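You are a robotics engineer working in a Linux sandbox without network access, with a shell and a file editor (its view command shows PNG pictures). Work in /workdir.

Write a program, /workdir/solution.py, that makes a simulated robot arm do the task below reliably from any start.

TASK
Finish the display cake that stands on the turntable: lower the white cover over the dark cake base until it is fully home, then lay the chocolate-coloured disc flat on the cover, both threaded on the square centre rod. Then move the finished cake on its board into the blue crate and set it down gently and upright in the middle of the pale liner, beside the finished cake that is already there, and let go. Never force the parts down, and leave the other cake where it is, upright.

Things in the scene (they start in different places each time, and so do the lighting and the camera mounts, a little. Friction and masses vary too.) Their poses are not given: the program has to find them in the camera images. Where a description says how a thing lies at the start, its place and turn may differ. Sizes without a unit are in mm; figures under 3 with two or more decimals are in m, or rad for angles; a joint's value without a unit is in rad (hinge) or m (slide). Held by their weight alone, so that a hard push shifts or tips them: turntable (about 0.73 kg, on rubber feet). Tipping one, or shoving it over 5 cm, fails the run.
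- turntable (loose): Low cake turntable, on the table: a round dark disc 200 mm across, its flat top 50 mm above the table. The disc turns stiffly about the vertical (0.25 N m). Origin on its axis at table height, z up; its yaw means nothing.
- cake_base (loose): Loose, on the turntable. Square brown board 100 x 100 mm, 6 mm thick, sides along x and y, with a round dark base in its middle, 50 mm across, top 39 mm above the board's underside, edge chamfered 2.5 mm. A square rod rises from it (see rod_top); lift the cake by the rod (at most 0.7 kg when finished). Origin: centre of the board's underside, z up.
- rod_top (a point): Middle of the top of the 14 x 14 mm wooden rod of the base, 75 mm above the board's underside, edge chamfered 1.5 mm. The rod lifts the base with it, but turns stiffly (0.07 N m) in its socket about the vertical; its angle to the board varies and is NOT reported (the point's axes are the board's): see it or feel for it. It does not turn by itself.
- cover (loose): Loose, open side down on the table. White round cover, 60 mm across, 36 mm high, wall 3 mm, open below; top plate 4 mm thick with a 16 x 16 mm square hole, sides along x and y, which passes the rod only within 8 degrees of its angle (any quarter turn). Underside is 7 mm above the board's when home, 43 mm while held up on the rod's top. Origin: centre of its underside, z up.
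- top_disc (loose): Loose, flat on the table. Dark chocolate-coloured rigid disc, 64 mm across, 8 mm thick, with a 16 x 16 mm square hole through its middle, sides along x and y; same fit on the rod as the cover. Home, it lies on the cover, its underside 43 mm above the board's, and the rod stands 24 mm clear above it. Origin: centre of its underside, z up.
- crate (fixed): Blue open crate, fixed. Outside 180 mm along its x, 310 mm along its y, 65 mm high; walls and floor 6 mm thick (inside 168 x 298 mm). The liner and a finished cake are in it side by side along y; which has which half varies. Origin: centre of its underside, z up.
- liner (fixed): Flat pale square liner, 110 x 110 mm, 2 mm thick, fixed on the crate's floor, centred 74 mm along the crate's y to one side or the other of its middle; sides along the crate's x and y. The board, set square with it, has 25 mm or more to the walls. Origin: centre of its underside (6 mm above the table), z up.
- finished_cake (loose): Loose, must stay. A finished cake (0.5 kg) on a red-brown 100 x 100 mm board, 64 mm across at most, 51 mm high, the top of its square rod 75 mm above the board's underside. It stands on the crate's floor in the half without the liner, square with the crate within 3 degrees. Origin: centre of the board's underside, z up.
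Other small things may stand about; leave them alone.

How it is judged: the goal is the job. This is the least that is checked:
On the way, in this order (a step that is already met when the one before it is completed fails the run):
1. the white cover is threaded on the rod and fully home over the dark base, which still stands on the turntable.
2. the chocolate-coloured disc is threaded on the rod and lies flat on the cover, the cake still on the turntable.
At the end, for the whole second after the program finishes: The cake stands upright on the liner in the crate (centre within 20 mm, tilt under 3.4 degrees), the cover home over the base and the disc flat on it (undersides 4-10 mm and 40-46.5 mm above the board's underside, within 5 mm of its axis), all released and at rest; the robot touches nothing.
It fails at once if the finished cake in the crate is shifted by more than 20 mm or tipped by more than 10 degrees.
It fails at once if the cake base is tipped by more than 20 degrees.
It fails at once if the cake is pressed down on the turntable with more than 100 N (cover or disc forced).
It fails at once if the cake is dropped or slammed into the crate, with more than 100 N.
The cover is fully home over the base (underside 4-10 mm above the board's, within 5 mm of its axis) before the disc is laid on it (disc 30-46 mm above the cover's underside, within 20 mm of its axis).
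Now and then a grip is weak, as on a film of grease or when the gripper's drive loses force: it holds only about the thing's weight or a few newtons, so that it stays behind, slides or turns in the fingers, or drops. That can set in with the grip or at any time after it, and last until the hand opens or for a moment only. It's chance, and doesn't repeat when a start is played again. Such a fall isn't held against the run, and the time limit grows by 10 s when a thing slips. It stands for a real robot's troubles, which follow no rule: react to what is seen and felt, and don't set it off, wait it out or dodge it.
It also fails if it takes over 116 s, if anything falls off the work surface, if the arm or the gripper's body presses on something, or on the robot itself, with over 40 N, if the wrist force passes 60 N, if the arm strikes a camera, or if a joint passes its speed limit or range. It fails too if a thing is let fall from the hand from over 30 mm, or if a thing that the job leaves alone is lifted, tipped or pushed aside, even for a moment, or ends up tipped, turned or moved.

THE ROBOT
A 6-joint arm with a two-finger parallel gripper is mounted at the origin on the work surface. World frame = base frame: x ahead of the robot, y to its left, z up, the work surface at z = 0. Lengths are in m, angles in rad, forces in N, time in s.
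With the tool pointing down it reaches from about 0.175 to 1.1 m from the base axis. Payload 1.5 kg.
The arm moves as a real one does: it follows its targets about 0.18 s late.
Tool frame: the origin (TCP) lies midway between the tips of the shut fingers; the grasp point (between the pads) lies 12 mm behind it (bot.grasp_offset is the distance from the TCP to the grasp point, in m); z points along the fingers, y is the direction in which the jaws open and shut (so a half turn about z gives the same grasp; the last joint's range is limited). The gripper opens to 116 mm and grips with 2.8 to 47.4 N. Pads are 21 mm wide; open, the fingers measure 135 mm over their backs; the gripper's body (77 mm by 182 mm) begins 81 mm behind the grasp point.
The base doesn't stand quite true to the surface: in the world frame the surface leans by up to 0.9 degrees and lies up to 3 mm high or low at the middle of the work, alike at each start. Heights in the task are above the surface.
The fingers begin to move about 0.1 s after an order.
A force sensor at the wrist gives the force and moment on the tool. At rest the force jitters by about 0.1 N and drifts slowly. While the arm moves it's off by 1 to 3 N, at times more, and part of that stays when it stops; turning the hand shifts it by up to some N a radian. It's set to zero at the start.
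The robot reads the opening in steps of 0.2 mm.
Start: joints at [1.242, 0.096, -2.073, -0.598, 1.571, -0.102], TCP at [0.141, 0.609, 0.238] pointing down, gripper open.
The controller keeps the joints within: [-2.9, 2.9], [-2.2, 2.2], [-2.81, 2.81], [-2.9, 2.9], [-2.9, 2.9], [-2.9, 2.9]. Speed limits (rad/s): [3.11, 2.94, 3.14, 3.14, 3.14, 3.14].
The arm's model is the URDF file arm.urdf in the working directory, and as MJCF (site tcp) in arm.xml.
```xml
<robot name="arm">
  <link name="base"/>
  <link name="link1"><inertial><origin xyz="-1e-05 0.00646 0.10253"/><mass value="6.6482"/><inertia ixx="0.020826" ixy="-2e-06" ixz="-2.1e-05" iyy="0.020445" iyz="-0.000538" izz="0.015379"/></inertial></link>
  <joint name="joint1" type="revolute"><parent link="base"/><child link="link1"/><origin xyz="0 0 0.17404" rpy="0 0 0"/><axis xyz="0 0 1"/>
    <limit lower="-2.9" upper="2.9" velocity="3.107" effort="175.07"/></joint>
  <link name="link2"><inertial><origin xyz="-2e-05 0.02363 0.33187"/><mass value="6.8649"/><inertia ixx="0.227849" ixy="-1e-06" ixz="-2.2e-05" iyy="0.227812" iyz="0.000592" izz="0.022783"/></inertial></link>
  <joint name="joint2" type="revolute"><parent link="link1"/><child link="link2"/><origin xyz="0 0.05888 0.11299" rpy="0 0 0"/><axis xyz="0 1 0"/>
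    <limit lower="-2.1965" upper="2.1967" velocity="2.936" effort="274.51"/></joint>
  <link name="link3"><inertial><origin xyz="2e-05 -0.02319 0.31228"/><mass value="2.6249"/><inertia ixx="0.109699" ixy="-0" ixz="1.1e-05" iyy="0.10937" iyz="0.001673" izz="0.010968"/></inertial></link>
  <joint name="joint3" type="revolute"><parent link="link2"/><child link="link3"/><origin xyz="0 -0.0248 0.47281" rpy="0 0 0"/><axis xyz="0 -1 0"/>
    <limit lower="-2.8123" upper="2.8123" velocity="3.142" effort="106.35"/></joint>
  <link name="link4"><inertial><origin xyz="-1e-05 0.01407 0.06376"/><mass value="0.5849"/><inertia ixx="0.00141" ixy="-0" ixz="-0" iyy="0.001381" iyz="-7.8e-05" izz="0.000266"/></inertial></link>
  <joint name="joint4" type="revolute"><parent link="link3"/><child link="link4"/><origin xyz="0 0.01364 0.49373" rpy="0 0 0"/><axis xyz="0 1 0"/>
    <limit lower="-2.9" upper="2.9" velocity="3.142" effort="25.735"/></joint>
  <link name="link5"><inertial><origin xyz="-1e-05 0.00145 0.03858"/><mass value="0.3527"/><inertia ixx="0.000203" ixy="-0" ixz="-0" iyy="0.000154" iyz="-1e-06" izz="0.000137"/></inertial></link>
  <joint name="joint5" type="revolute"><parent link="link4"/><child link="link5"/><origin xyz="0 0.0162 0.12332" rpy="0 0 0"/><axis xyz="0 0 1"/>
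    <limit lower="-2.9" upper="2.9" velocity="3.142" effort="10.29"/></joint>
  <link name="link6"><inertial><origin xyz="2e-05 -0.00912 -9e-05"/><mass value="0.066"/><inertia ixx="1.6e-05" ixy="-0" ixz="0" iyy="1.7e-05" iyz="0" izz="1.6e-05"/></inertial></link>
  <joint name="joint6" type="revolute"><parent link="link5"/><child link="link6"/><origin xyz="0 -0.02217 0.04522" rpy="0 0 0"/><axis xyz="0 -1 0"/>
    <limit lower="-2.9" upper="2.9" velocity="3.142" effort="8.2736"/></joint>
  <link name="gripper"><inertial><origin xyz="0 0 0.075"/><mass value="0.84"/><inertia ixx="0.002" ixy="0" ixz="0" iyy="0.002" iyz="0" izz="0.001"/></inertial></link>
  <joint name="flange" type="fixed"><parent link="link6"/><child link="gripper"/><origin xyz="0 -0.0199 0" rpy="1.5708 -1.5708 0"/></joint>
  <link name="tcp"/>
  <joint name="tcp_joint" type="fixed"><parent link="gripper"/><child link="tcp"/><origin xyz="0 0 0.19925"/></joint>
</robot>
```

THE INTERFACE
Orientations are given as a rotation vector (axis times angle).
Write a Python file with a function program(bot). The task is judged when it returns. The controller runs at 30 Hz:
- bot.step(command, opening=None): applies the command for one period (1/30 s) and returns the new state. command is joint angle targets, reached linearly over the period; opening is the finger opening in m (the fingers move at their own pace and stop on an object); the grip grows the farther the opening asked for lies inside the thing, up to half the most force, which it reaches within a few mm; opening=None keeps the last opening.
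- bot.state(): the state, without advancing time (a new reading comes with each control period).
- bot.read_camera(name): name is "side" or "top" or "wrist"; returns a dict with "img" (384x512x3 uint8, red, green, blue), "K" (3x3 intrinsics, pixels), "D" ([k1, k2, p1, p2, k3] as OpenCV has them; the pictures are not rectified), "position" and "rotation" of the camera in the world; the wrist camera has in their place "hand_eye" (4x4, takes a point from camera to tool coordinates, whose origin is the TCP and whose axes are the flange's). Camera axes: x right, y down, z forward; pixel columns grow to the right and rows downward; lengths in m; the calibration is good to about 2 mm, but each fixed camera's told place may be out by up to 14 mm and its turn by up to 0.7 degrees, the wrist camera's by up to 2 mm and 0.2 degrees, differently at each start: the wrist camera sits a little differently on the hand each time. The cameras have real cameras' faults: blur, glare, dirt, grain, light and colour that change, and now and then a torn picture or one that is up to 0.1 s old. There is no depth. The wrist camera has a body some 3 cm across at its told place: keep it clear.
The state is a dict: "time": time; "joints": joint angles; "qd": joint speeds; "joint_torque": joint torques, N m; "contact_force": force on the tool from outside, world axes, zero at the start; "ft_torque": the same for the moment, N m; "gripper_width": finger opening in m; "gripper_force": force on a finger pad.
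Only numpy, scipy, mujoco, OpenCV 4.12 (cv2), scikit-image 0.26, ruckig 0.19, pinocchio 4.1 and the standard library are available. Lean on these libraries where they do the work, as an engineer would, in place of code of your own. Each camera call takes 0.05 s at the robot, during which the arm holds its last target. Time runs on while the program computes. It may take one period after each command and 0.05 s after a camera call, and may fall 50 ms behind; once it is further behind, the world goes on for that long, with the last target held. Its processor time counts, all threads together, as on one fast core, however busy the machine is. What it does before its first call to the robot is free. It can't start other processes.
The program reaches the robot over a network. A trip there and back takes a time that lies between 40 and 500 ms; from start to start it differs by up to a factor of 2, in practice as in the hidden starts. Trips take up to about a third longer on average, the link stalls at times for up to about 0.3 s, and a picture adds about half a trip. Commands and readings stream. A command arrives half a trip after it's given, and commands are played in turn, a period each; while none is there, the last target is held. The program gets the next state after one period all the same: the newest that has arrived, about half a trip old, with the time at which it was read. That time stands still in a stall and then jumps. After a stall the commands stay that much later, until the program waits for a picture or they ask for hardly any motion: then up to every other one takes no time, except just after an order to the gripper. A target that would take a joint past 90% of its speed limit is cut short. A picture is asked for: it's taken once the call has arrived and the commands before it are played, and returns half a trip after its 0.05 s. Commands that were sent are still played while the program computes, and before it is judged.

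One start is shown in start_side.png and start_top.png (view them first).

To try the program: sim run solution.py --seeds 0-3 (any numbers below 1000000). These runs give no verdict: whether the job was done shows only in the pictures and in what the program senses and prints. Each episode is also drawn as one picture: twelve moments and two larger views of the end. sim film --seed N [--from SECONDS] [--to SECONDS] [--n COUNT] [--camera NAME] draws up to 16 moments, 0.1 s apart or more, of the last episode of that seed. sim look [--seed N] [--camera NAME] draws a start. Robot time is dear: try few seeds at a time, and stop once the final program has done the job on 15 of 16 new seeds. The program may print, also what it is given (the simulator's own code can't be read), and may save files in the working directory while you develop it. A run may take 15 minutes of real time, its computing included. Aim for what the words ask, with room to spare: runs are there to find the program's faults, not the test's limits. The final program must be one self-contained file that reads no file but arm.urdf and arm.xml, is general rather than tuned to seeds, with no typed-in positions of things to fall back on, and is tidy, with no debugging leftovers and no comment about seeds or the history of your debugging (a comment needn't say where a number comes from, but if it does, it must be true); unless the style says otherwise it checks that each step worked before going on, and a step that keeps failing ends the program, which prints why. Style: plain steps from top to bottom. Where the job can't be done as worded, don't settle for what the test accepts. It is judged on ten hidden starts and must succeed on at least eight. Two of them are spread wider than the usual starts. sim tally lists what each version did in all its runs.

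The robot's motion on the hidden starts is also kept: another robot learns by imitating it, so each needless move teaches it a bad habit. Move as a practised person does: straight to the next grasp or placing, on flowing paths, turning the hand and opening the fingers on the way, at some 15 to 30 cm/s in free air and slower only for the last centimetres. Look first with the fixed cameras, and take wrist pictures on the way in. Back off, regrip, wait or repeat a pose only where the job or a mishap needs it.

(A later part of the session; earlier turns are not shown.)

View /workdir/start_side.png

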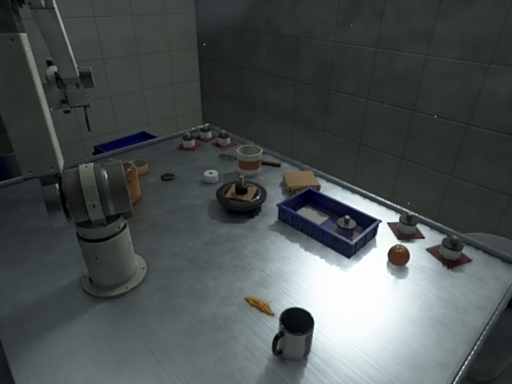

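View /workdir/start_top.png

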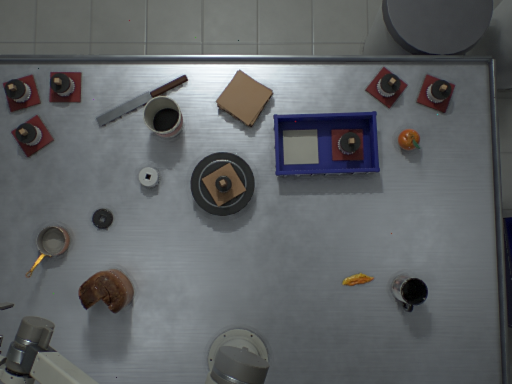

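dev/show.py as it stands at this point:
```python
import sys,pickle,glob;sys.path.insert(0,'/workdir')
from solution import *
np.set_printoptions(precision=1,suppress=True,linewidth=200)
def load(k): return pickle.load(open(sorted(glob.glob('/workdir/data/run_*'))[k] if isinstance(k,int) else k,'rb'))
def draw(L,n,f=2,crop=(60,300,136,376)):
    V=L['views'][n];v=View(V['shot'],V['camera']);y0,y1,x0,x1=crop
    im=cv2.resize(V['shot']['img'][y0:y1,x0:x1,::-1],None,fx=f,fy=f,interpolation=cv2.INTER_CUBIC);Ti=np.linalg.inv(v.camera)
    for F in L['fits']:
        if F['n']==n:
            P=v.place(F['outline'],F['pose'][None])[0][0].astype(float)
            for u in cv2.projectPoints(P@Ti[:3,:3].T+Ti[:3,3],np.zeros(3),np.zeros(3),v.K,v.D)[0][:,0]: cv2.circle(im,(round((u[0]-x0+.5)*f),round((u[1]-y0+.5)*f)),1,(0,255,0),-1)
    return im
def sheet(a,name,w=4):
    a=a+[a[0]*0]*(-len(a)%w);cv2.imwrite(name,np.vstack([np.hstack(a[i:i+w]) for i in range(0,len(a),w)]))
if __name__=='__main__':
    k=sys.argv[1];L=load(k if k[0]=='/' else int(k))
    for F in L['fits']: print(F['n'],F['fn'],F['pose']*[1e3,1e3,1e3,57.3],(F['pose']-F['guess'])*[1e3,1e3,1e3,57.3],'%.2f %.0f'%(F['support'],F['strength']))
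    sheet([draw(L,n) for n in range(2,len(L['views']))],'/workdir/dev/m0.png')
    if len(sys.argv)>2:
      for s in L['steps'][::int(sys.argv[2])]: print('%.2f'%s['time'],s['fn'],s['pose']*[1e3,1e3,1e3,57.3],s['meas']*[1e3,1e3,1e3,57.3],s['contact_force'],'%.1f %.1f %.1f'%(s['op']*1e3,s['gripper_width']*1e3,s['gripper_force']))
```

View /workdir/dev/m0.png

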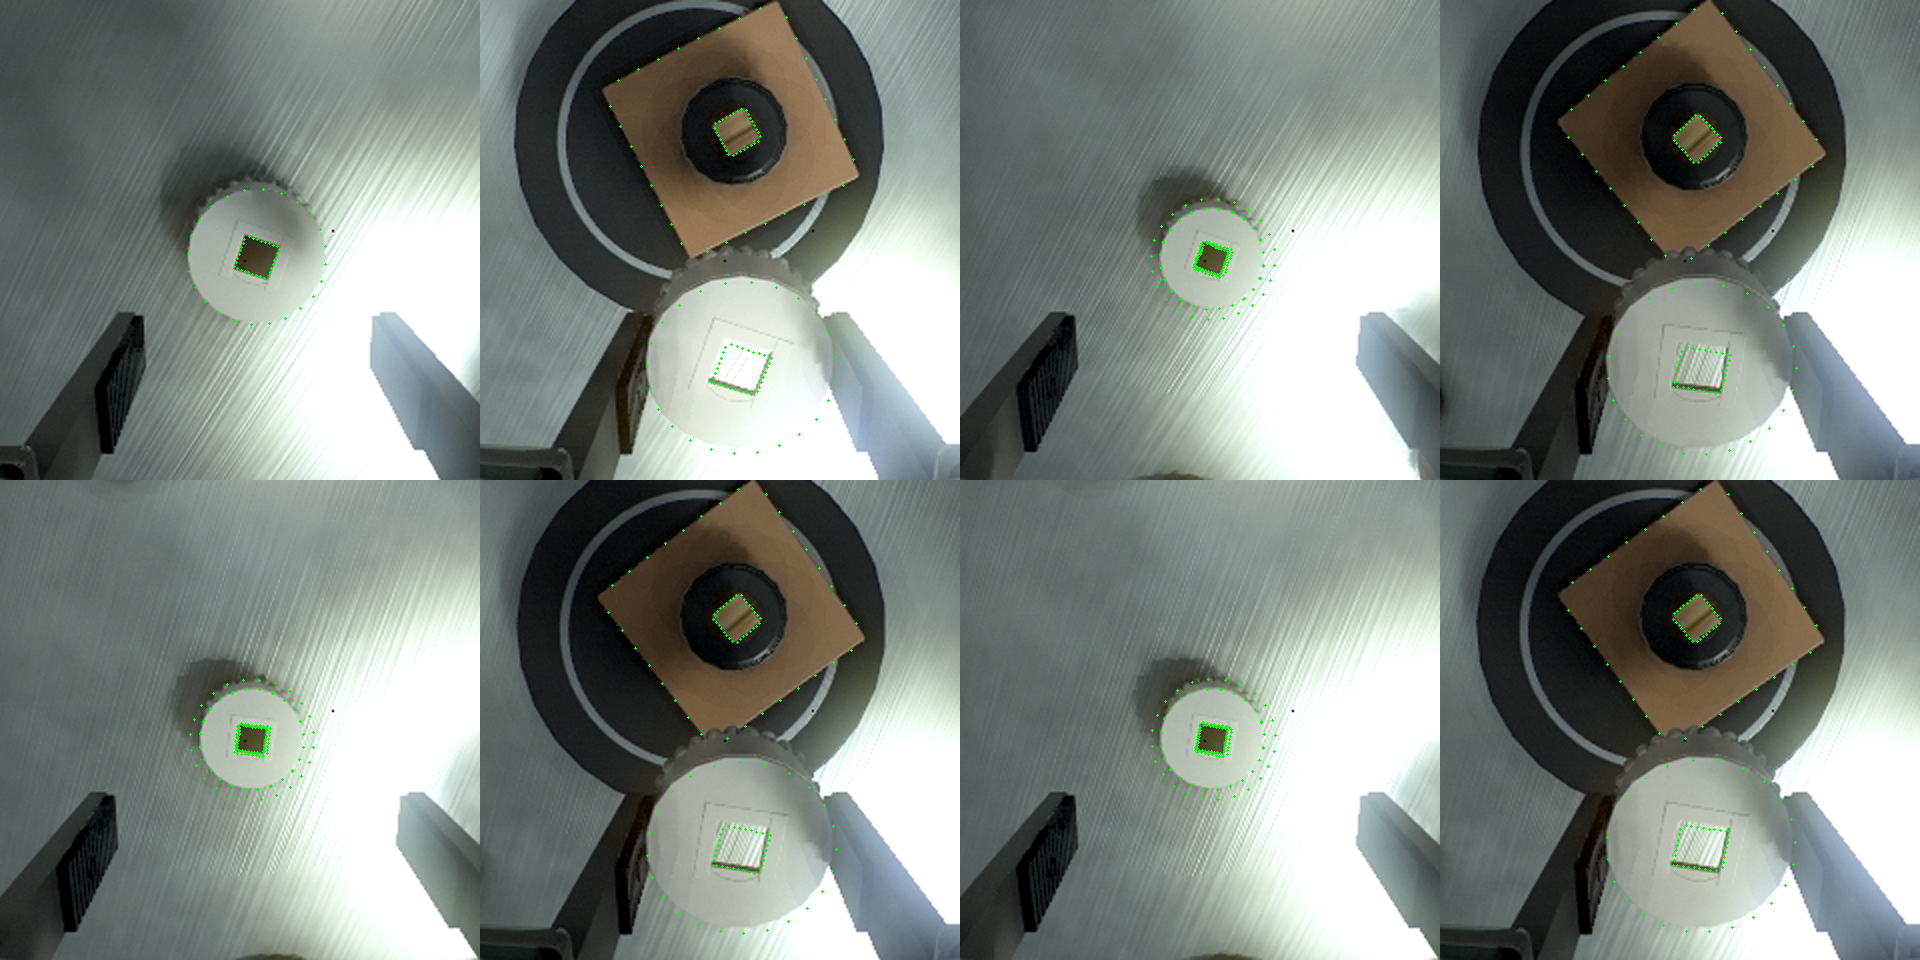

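```bash
cd /workdir; cat > dev/dyn.py <<'E'
import sys;sys.path.insert(0,'dev')
from show import *
from scipy.optimize import least_squares
from scipy.signal import lsim
np.set_printoptions(precision=4,suppress=True,linewidth=200)
L=load(-1)['steps']
class B:
    def state(s): return L[0]
    def step(s,q,o): s.q=q;return L[0]
b=B();a=Arm(b);Q=[]
for s in L: a.step(s['pose']);Q.append(b.q)
Q=np.array(Q);t=np.array([s['time'] for s in L]);J=np.array([s['joints'] for s in L])
# segments without pictures
segs=[];i=0
fn=[s['fn'] for s in L]
starts=[i for i in range(1,len(L)) if fn[i-1]=='shoot' and fn[i]!='shoot']
for i in starts:
    j=i
    while j<len(L) and fn[j]!='shoot':j+=1
    if j-i<40: continue
    tc=t[i]+np.arange(j-i)/30;out=[]
    for k in range(6):
        q=Q[i:j,k];
        if np.ptp(q)<.05: out.append([np.nan]*4);continue
        def r(p):
            tt=np.arange(tc[0]-1,tc[-1]+1,1/240);u=np.interp(tt-p[0],tc,q)-q[0]
            from scipy.signal import lfilter
            al=1-np.exp(-1/240/abs(p[1]));y=lfilter([al],[1,al-1],u)
            v=np.gradient(y,tt);y=y-p[2]*np.tanh(v/.01)*1e-3-p[3]*np.gradient(lfilter([.1],[1,-.9],v),tt)*1e-3
            return np.interp(t[i:j],tt,y)+q[0]-J[i:j,k]
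        s=least_squares(r,[.2,.05,0,0]);out.append([s.x[0]+abs(s.x[1]),abs(s.x[1]),s.x[2],np.std(s.fun)*1e3])
    print(fn[i]);print(np.array(out).T)
E
python dev/dyn.py | head -40
```

```text
rise_and_go
[[0.4111 0.4471 0.3942 0.4058    nan 0.4122]
 [0.1537 0.0096 0.0233 0.1591    nan 0.1747]
 [0.7852 0.933  2.1641 1.1126    nan 1.3243]
 [1.9676 0.9162 2.2532 0.9098    nan 5.0671]]
pick_up
[[ 0.4324  0.431   0.4298  0.4502     nan  0.4266]
 [ 0.1414  0.1835  0.1148  0.2241     nan  0.1564]
 [-1.2668 -2.2494  2.8943 -3.2481     nan -0.5012]
 [ 0.8006  1.8018  1.2155  1.7919     nan  0.6927]]
put_back
[[ 0.3727  0.4264  0.4079  0.4175     nan  0.3715]
 [ 0.0362  0.2139  0.1385  0.0841     nan  0.0819]
 [ 6.8948 -1.4143  3.3723  2.853      nan  4.6058]
 [ 1.6725  3.442   2.1589  3.342      nan  1.4352]]
pick_up
[[ 0.4705  0.4558  0.4516  0.4576     nan  0.4681]
 [ 0.0199  0.0491  0.1205  0.0742     nan  0.1629]
 [ 3.9402  3.0728  4.0345  2.983      nan -0.6706]
 [ 0.9092  0.8605  3.3964  0.9048     nan  1.6394]]
put_back
[[0.4019 0.4215 0.432  0.4274    nan 0.4016]
 [0.0644 0.0338 0.1592 0.1149    nan 0.101 ]
 [4.2035 1.5539 2.9986 1.6634    nan 1.8879]
 [0.7792 1.0093 1.7046 3.056     nan 0.6258]]
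pick_up
[[0.4075 0.3837 0.3817 0.3872    nan 0.4044]
 [0.1369 0.0462 0.1096 0.0455    nan 0.173 ]
 [4.1172 3.3107 2.7092 3.4866    nan 0.0512]
 [1.6415 1.5461 1.7679 1.1936    nan 1.3172]]
put_back
[[ 0.4088  0.455   0.4466  0.4442     nan  0.4085]
 [ 0.1491  0.2002  0.1565  0.09       nan  0.1738]
 [ 2.8239 -1.8504  2.3246  2.2661     nan  0.8127]
 [ 3.0113  2.54    2.1146  2.7635     nan  2.6668]]
pick_up
[[0.4022 0.3846 0.3886 0.3874    nan 0.3991]
 [0.0002 0.0304 0.0719 0.0415    nan 0.1142]
 [3.7668 4.4198 2.3491 4.2154    nan 0.277 ]
 [0.9658 1.2206 1.7272 0.9102    nan 0.4712]]
```

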